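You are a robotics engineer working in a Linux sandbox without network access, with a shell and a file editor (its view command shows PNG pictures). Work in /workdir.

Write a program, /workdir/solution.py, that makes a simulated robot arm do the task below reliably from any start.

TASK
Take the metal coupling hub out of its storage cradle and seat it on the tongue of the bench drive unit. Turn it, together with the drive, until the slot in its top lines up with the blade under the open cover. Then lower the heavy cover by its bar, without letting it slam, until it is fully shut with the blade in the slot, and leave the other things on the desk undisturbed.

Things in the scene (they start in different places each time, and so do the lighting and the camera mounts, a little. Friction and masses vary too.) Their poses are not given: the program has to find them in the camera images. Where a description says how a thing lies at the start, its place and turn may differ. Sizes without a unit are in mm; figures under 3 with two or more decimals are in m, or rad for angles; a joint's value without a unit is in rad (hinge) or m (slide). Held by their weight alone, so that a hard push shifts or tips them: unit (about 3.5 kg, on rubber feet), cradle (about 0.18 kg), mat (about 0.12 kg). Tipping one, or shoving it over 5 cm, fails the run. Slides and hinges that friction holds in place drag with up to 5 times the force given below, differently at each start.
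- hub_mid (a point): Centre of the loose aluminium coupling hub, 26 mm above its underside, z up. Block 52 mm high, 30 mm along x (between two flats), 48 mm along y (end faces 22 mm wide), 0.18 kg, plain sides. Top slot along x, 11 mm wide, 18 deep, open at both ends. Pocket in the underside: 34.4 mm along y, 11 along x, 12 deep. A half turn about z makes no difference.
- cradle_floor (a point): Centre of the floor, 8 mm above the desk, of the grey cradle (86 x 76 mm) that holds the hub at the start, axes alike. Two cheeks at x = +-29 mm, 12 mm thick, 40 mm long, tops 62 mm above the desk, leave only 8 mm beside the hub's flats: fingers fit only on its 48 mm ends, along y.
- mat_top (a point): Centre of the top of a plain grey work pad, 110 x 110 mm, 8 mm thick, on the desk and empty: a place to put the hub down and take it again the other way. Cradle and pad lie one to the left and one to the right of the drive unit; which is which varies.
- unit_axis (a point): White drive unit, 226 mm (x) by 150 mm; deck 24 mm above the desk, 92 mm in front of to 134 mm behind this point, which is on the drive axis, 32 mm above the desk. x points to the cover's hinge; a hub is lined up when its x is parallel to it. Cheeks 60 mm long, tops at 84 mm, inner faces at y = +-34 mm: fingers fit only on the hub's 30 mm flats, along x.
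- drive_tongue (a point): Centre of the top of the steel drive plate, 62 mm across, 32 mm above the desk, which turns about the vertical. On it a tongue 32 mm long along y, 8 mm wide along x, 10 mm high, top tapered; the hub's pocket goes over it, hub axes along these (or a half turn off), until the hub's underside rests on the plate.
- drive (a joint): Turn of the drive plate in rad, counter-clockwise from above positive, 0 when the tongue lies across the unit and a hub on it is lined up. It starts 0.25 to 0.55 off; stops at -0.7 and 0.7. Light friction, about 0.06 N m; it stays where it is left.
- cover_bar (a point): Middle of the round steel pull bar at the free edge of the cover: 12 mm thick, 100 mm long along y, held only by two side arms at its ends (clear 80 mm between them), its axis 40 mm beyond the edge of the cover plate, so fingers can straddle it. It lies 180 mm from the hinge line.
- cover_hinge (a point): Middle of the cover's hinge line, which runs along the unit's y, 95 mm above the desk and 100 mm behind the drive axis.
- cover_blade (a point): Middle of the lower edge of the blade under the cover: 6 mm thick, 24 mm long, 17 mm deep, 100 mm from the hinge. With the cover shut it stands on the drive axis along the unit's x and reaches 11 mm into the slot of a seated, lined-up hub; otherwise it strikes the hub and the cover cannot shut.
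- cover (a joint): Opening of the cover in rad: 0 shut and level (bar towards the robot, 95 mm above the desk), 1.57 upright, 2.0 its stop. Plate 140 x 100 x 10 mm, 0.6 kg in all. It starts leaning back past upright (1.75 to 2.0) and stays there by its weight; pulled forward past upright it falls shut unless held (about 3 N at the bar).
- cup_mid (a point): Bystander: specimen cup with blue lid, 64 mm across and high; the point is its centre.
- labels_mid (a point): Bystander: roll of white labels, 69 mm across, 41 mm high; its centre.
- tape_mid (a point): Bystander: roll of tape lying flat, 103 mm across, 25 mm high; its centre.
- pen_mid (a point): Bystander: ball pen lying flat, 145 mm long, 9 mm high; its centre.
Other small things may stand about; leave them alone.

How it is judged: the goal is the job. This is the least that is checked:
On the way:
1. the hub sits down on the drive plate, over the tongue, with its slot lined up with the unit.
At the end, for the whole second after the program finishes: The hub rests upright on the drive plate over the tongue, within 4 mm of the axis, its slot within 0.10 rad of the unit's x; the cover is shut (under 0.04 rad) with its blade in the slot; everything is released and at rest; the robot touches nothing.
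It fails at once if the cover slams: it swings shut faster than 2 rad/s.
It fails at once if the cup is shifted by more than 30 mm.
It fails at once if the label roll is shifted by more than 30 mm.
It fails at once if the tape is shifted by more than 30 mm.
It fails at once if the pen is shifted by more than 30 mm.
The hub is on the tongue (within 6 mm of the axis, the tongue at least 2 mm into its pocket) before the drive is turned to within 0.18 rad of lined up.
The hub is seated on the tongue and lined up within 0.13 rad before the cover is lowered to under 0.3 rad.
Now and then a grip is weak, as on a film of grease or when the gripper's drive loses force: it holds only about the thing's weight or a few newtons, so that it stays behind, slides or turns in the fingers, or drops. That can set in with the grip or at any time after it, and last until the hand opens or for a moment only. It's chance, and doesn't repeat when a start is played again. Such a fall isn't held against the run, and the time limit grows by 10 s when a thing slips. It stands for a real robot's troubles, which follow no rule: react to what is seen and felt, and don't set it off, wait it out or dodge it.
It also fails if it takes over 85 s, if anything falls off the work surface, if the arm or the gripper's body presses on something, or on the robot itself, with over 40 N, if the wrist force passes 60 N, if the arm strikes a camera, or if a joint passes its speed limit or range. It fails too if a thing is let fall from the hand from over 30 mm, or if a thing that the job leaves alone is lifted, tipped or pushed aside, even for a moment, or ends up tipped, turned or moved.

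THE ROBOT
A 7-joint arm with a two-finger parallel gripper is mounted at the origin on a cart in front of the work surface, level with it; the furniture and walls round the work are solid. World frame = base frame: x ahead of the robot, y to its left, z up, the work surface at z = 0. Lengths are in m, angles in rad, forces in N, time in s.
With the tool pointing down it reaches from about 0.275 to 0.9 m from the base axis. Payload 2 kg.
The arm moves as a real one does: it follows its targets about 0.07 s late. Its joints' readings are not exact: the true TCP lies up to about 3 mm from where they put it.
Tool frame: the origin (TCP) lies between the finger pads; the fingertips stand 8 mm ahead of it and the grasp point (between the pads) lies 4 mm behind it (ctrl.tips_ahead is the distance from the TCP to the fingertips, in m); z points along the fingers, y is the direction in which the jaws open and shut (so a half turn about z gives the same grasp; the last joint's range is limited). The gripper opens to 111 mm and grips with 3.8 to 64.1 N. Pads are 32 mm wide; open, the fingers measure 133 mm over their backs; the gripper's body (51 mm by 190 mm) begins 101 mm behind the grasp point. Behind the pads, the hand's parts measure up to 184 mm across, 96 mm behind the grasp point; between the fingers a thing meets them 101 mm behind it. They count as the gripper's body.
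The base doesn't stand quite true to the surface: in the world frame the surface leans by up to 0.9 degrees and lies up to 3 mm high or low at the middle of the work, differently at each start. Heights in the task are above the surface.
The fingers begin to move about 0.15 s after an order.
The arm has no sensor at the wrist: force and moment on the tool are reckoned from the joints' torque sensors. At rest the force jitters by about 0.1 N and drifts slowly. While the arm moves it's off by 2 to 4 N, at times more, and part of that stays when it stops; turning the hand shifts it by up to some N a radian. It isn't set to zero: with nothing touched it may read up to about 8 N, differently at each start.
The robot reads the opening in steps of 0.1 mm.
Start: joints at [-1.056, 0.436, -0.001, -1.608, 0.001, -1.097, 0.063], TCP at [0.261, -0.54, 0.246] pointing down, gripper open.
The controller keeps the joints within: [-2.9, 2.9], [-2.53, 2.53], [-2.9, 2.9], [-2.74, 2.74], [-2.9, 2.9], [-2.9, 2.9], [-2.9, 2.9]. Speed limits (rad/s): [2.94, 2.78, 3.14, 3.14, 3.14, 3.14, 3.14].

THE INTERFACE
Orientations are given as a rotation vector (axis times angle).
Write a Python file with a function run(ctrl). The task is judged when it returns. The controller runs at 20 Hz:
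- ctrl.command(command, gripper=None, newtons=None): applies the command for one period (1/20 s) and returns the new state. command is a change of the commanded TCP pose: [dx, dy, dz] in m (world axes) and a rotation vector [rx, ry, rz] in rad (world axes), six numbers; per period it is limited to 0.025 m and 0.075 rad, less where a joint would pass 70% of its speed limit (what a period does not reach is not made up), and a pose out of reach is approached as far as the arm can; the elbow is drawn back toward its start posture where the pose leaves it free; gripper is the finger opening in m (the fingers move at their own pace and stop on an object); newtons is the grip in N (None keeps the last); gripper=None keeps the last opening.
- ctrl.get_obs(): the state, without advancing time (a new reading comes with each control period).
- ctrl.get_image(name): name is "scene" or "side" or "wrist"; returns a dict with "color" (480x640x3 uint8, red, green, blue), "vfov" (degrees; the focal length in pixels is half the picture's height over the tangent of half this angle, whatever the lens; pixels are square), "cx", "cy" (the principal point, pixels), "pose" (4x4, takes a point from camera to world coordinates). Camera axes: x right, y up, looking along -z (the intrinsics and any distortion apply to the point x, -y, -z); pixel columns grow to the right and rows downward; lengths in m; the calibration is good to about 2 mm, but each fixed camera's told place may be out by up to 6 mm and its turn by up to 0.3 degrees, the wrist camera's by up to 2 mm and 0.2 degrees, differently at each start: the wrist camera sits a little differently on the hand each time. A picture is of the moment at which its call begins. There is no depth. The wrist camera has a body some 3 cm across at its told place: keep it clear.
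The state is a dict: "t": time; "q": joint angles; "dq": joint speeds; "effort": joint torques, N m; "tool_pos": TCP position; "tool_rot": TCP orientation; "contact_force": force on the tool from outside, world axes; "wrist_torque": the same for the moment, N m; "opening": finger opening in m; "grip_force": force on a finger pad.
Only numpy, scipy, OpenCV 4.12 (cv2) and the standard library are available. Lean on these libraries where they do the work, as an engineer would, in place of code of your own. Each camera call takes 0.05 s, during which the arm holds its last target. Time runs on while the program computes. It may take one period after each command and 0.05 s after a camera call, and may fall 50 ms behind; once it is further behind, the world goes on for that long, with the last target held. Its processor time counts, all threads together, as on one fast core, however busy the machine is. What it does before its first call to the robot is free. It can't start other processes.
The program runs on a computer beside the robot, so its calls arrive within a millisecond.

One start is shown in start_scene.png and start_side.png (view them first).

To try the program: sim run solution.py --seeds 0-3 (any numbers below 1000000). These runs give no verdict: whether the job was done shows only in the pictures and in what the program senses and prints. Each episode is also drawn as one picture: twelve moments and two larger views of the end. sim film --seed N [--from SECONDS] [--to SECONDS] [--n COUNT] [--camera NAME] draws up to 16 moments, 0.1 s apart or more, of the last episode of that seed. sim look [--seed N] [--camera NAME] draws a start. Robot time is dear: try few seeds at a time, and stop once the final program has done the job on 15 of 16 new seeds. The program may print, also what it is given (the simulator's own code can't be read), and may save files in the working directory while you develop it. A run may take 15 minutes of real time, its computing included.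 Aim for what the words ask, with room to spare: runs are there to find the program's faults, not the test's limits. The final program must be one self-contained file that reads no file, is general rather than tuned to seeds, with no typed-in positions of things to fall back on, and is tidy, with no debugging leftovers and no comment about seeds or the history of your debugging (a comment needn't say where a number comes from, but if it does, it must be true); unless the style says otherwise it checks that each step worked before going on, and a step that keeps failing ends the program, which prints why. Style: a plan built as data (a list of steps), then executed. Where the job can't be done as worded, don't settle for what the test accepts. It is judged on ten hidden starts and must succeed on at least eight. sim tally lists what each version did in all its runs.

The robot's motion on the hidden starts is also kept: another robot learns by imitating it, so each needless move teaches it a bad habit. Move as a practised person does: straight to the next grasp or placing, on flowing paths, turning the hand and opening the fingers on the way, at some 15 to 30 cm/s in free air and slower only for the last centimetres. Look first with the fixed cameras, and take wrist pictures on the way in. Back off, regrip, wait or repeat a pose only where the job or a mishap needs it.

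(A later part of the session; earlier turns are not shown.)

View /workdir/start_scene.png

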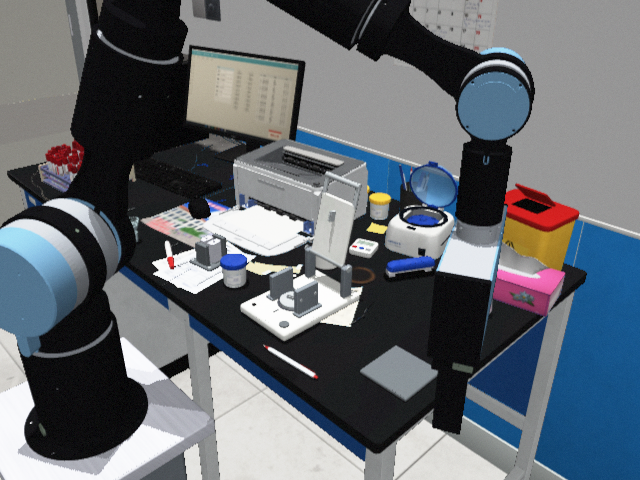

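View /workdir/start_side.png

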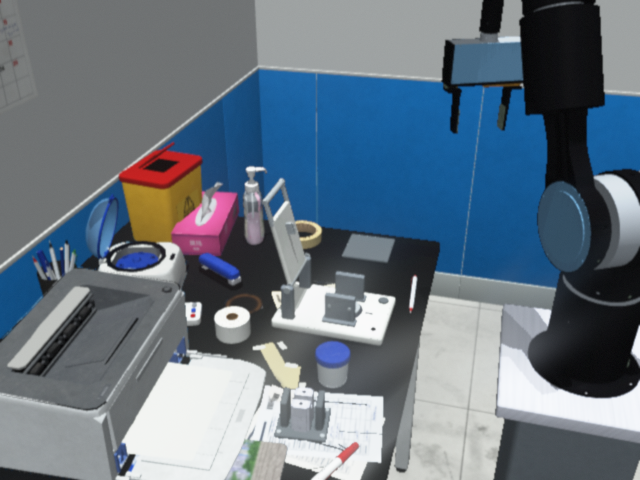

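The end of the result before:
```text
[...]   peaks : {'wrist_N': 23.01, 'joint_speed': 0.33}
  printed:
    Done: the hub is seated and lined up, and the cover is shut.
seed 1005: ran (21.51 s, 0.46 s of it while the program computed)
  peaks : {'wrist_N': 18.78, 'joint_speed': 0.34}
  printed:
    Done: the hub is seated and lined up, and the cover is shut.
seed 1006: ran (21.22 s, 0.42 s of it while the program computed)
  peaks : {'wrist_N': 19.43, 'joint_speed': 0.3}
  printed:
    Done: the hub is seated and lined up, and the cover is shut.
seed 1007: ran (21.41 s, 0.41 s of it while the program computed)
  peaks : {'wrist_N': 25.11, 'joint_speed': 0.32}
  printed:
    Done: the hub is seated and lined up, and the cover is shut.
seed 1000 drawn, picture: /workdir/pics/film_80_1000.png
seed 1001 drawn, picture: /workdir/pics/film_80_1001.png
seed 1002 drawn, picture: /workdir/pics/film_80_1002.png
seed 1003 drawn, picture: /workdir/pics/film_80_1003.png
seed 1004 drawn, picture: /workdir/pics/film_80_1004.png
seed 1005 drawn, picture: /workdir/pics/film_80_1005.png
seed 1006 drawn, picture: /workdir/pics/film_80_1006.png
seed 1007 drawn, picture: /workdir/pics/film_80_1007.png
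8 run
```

```bash
cd /workdir; sim run solution.py --seeds 1008-1015 | sed 's/(forces.*limit)//' | tee /tmp/f2 | grep -v drawn; python3 - <<'E'
import cv2,glob,numpy as np
for b in (0,1):
    T=[]
    for s in range(1000+8*b,1008+8*b):
        a=cv2.imread(sorted(glob.glob(f'/workdir/pics/film_*_{s}.png'))[-1])
        t=np.hstack([np.vstack([a[:225,:300],a[450:675,900:]]),a[675:1125,60:560],a[675:1125,700:1100]]);cv2.putText(t,str(s),(310,440),0,1,(0,255,255),2);T.append(cv2.resize(t,(1000,375),interpolation=cv2.INTER_AREA))
    cv2.imwrite(f'/workdir/pics/end{b}.png',np.vstack([np.hstack(T[i:i+2]) for i in range(0,8,2)]))
E
```

View /workdir/pics/end0.png

View /workdir/pics/end1.png

```text
seed 1008: ran (21.65 s, 0.45 s of it while the program computed)
  peaks : {'wrist_N': 13.39, 'joint_speed': 0.29}
  printed:
    Done: the hub is seated and lined up, and the cover is shut.
seed 1009: ran (22.17 s, 0.42 s of it while the program computed)
  peaks : {'wrist_N': 27.63, 'joint_speed': 0.23}
  printed:
    Done: the hub is seated and lined up, and the cover is shut.
seed 1010: ran (22.22 s, 0.42 s of it while the program computed)
  peaks : {'wrist_N': 17.71, 'joint_speed': 0.24}
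  printed:
    Done: the hub is seated and lined up, and the cover is shut.
seed 1011: ran (21.69 s, 0.44 s of it while the program computed)
  peaks : {'wrist_N': 25.83, 'joint_speed': 0.32}
  printed:
    Done: the hub is seated and lined up, and the cover is shut.
seed 1012: ran (21.58 s, 0.43 s of it while the program computed)
  peaks : {'wrist_N': 14.57, 'joint_speed': 0.37}
  printed:
    Done: the hub is seated and lined up, and the cover is shut.
seed 1013: ran (68.22 s, 6.12 s of it while the program computed)
  peaks : {'wrist_N': 25.63, 'joint_speed': 0.46}
  printed:
    Could not take the hub by its flats: the hub does not stand where it was put.
    Could not bring the hub to the mat: the hub has shifted in the fingers and cannot be made out.
    Could not bring the hub to the mat: the fingers closed to 51 mm instead of 48.
    Giving up: had to find the hub 6 times without getting on.
seed 1014: ran (22.54 s, 0.39 s of it while the program computed)
  peaks : {'wrist_N': 26.86, 'joint_speed': 0.31}
  printed:
    Done: the hub is seated and lined up, and the cover is shut.
seed 1015: ran (21.57 s, 0.42 s of it while the program computed)
  peaks : {'wrist_N': 18.0, 'joint_speed': 0.31}
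  printed:
    Done: the hub is seated and lined up, and the cover is shut.
8 run
```

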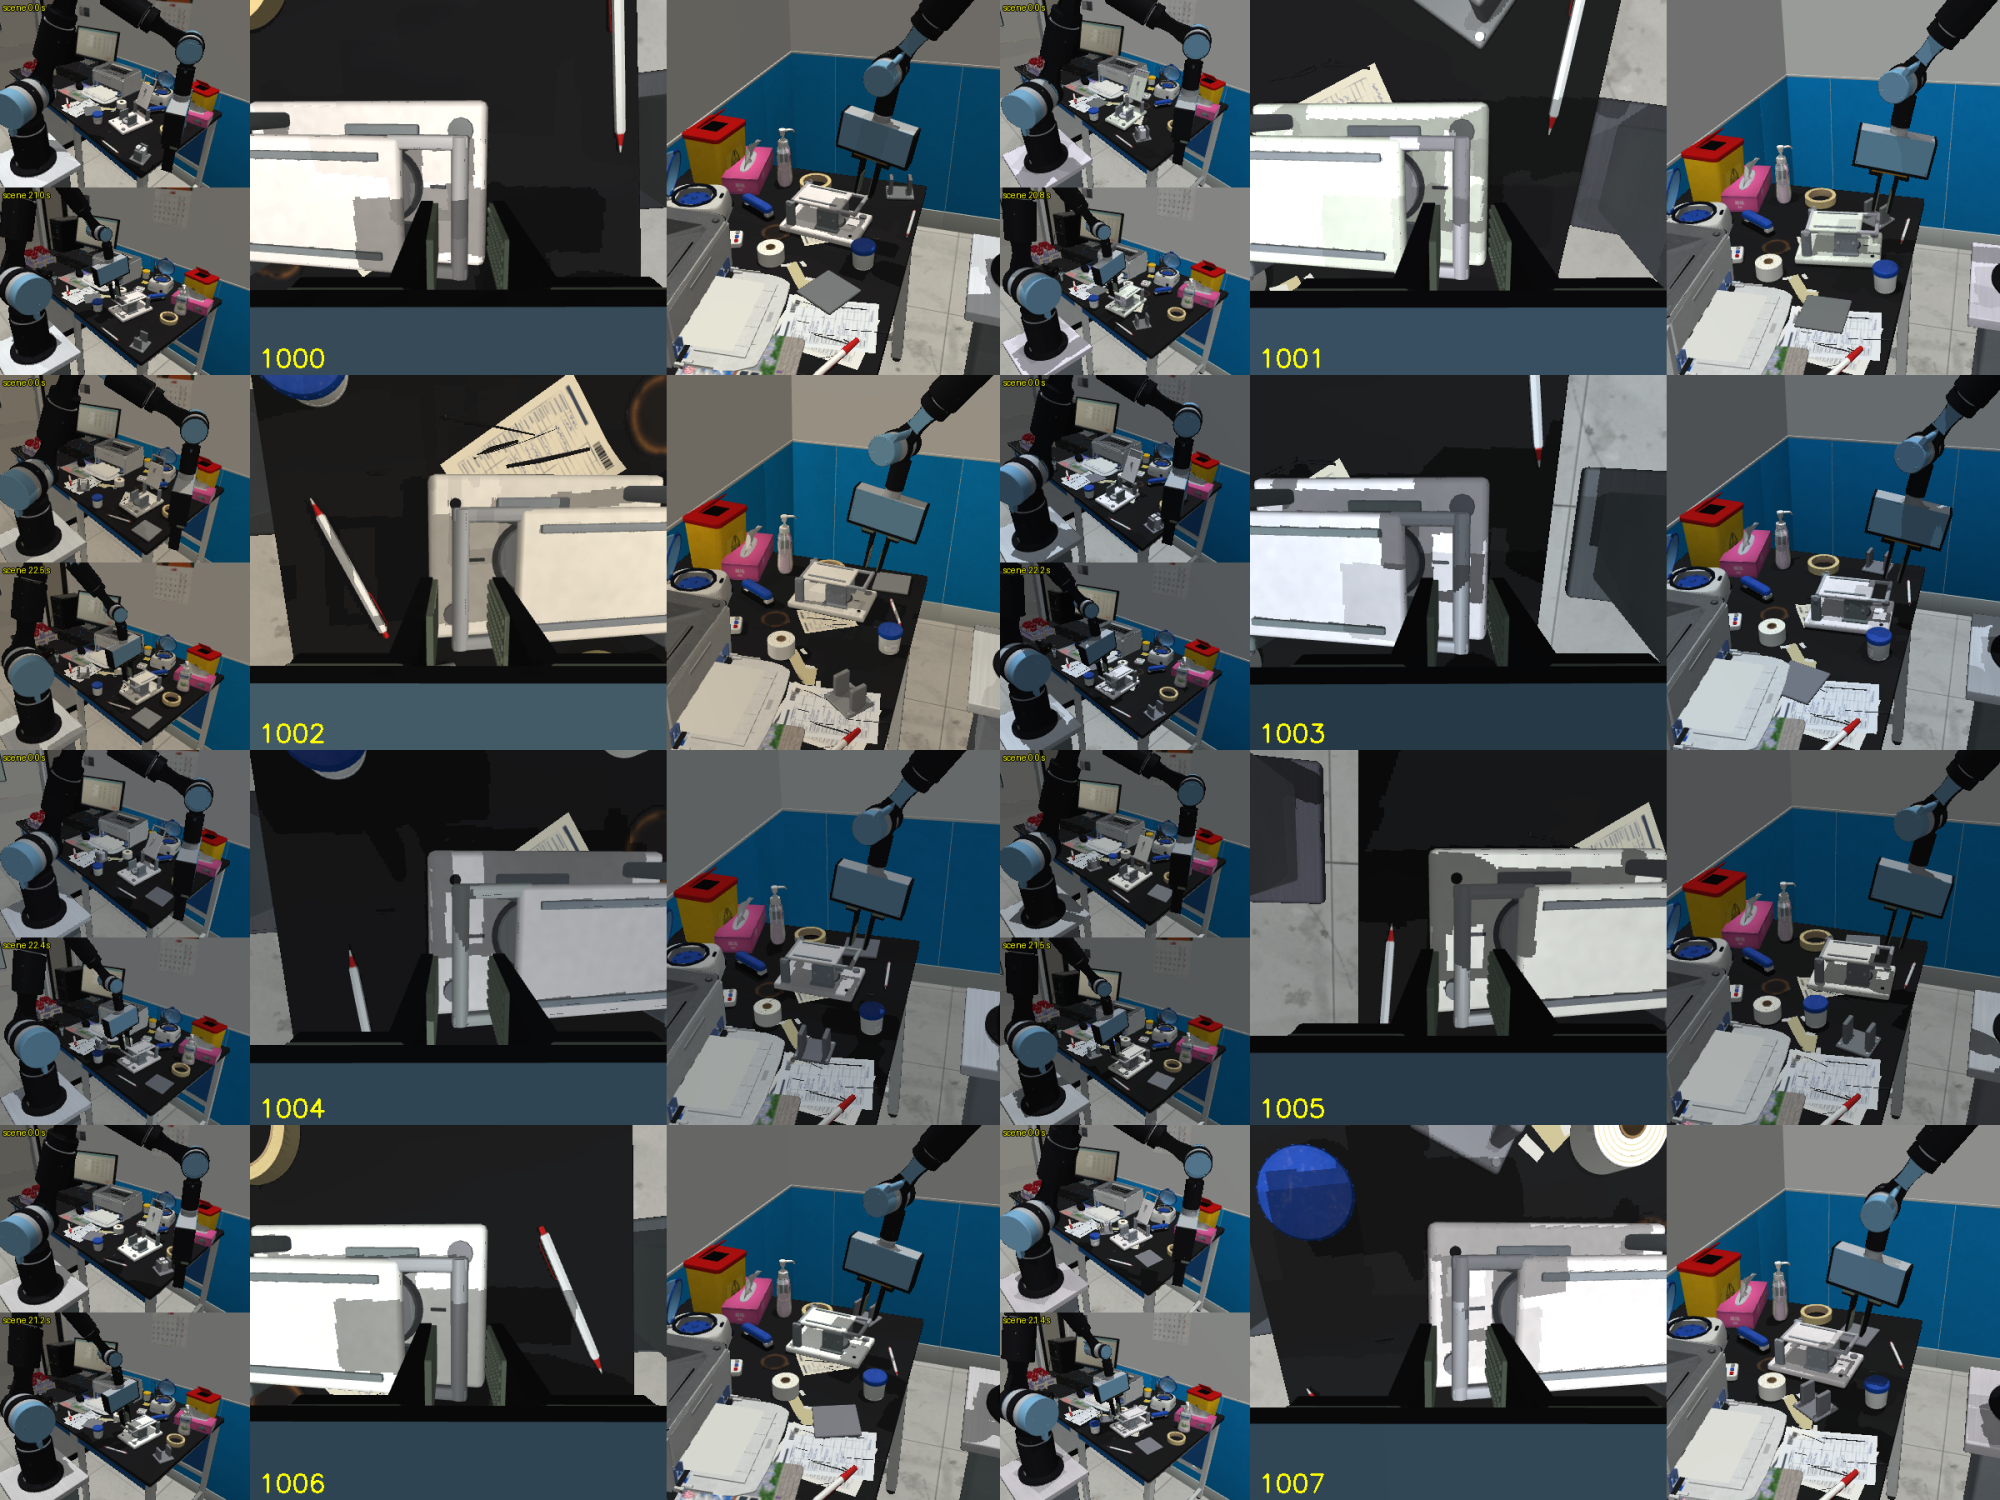

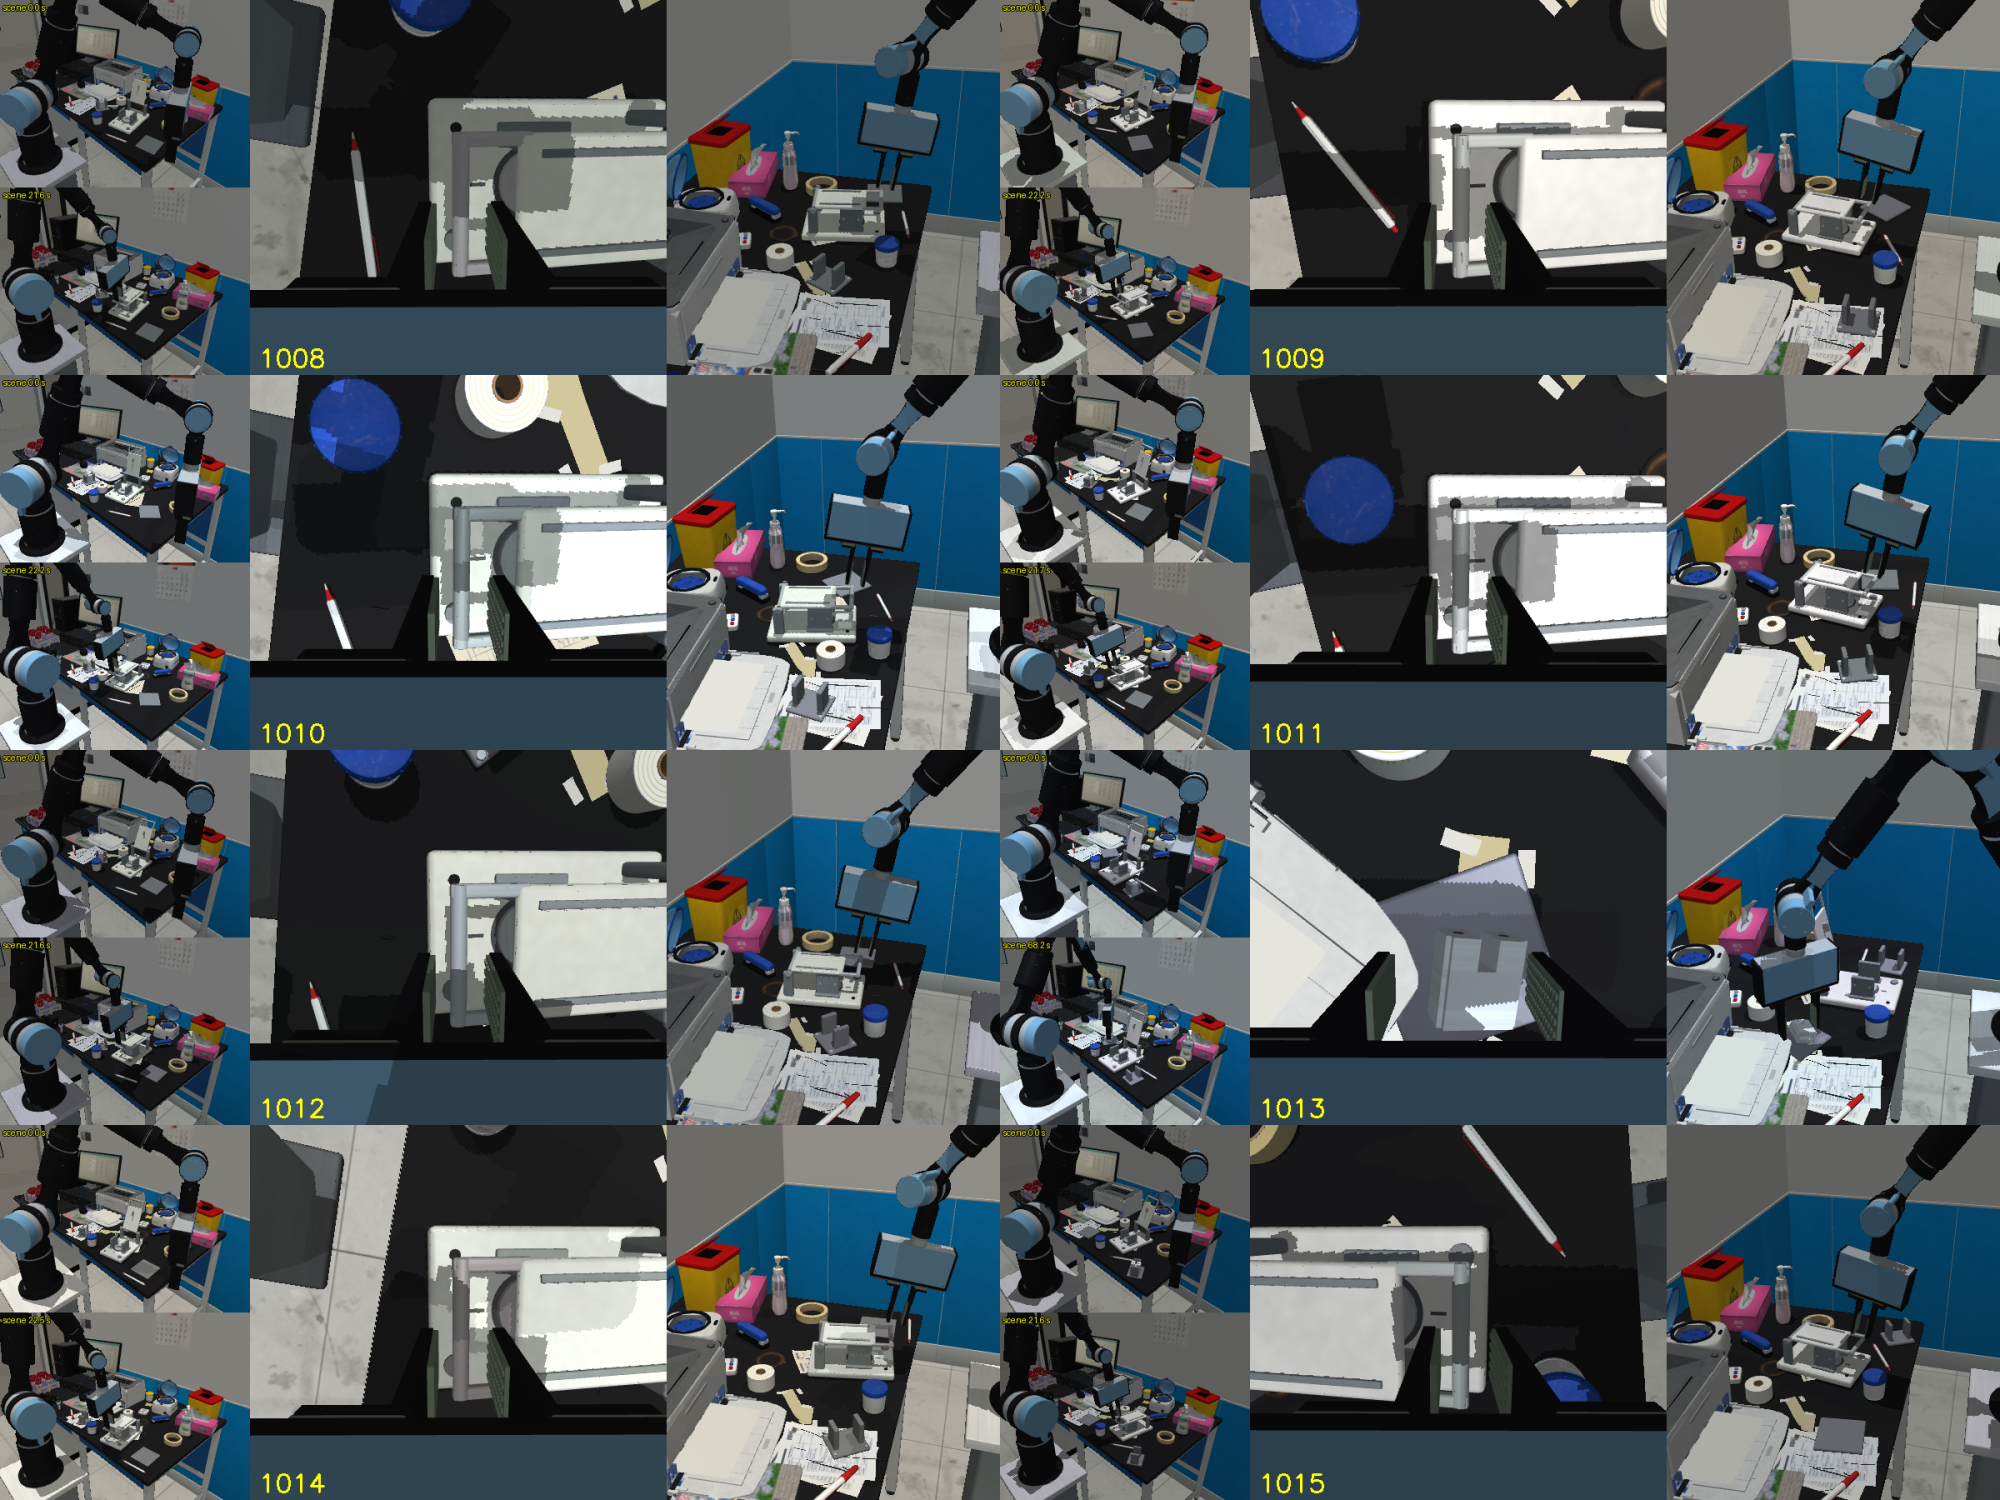

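```bash
cd /workdir; cp $(sim film --seed 1013 --from 5.5 --to 10 --n 16 --camera wrist | awk '{print $NF}') pics/a.png; cp $(sim film --seed 1013 --from 10 --to 68 --n 16 --camera wrist | awk '{print $NF}') pics/b.png
```

View /workdir/pics/a.png

View /workdir/pics/b.png

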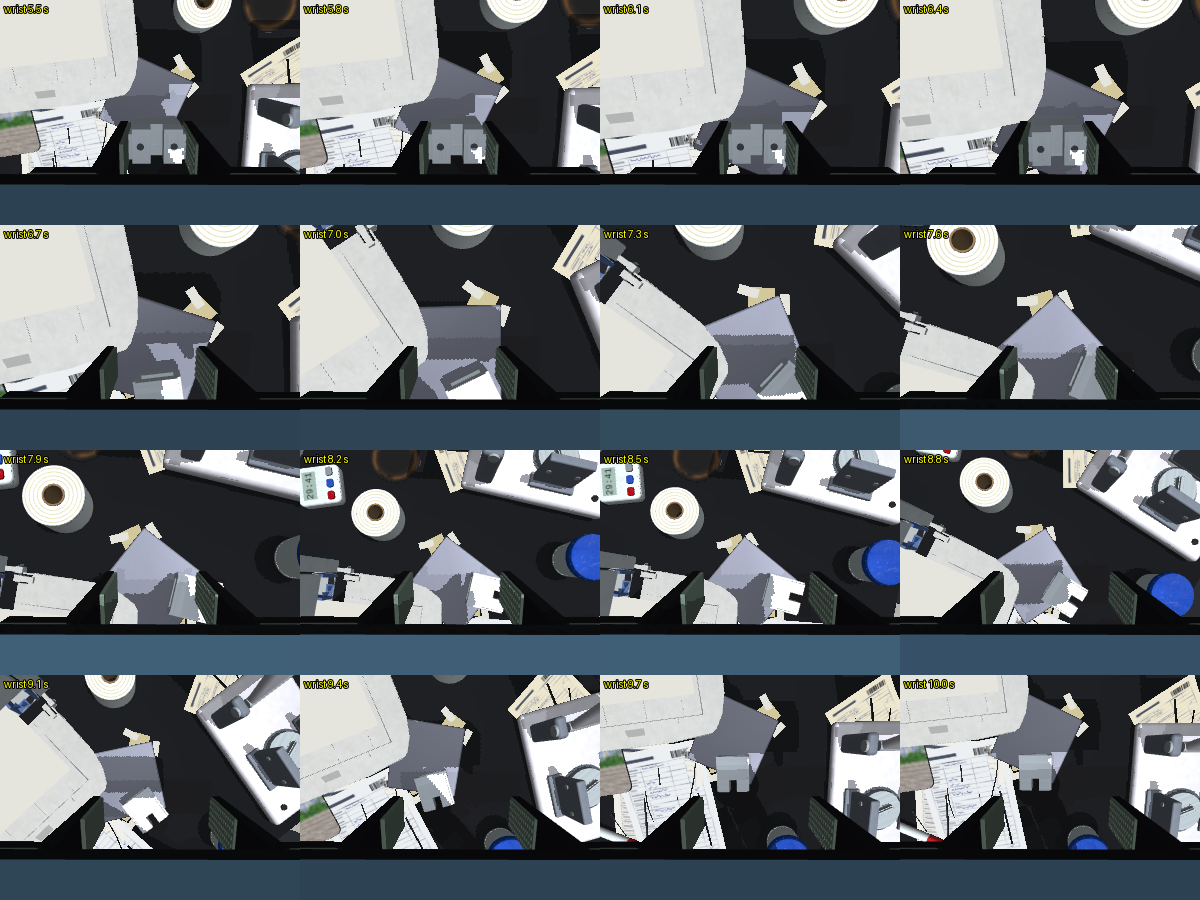

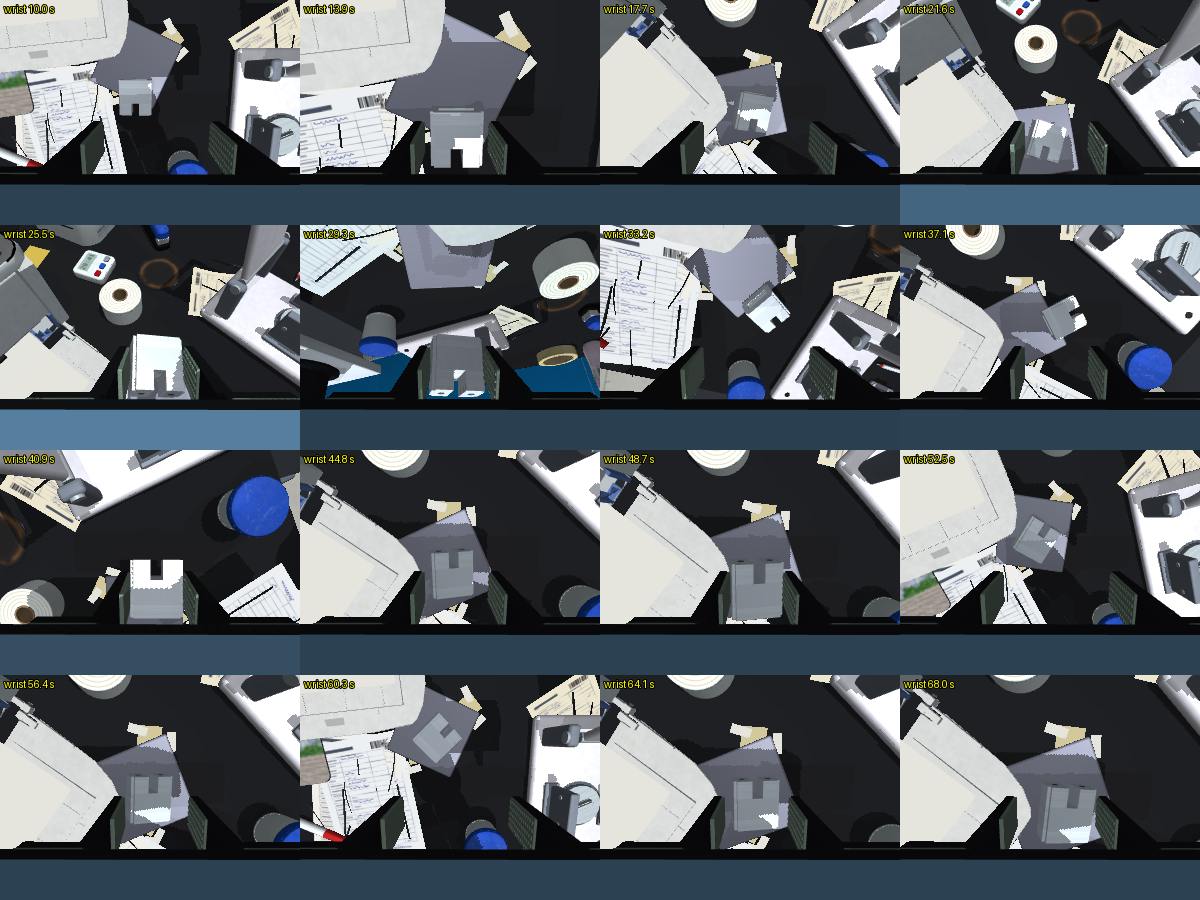

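```bash
cd /workdir; md5sum solution.py; sed -n 1,18p solution.py; grep -n "print(" solution.py; sim tally
```

```text
5163fad9d076051d78492df1e897913e  solution.py
"""Seat the coupling hub on the drive's tongue, turn it into line and lower the cover.

Parts are located by matching edge models to pictures: roughly with the two fixed cameras, then
precisely with wrist pictures taken on the way in. The hub comes out of the cradle by its ends, is
stood on the mat and taken again by its flats. The job is a list of steps (PLANS, at the end). Each
step checks its result, and a mishap selects the list of steps that leads on from there.
"""
import itertools
from collections import Counter, deque, namedtuple

import cv2
import numpy as np
from scipy.spatial.transform import Rotation

cv2.setNumThreads(1)

MM = 1e-3
EX, EY, EZ = np.eye(3)
1219:            print(f"Giving up: had to {step.name} {MAX_TRIES} times without getting on.")
1224:            print(f"Could not {step.name}: {trouble}.")
1227:                print(f"Giving up: that step has failed {MAX_FAILURES} times.")
1234:    print("Done: the hub is seated and lined up, and the cover is shut.")
versions 1-2: 9 runs
version 3, dev/dbg.py: 1 runs, on seeds 5; peak wrist force 38 N, highest fall 0 mm, largest shift of a thing to be left alone 0 mm
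version 4, dev/dbg.py: 4 runs, on seeds 0-3; peak wrist force 39 N, highest fall 0 mm, largest shift of a thing to be left alone 0 mm
version 5, dev/cap0.py: 32 runs, on seeds 8-39; peak wrist force 0 N, highest fall 0 mm, largest shift of a thing to be left alone 0 mm
version 6, dev/dbg.py: 4 runs, on seeds 0-3; peak wrist force 27 N, highest fall 0 mm, largest shift of a thing to be left alone 0 mm
version 7, dev/dbg.py: 8 runs, on seeds 6-13; peak wrist force 27 N, highest fall 0 mm, largest shift of a thing to be left alone 0 mm
version 8, dev/dbg.py: 3 runs, on seeds 14-16; peak wrist force 25 N, highest fall 600 mm, largest shift of a thing to be left alone 99 mm
version 9, dev/dbg.py: 4 runs, on seeds 17-20; peak wrist force 50 N, highest fall 66 mm, largest shift of a thing to be left alone 0 mm
version 10, dev/dbg.py: 4 runs, on seeds 19,29-31; peak wrist force 26 N, highest fall 79 mm, largest shift of a thing to be left alone 0 mm
version 11, dev/dbg.py: 1 runs, on seeds 29; peak wrist force 19 N, highest fall 60 mm, largest shift of a thing to be left alone 0 mm
version 12, dev/dbg.py: 1 runs, on seeds 10; peak wrist force 20 N, highest fall 0 mm, largest shift of a thing to be left alone 0 mm
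version 13, dev/dbg.py: 1 runs, on seeds 10; peak wrist force 22 N, highest fall 0 mm, largest shift of a thing to be left alone 0 mm
version 14, solution.py as it stands: 16 runs, on seeds 1000-1015; peak wrist force 28 N, highest fall 4 mm, largest shift of a thing to be left alone 0 mm
```

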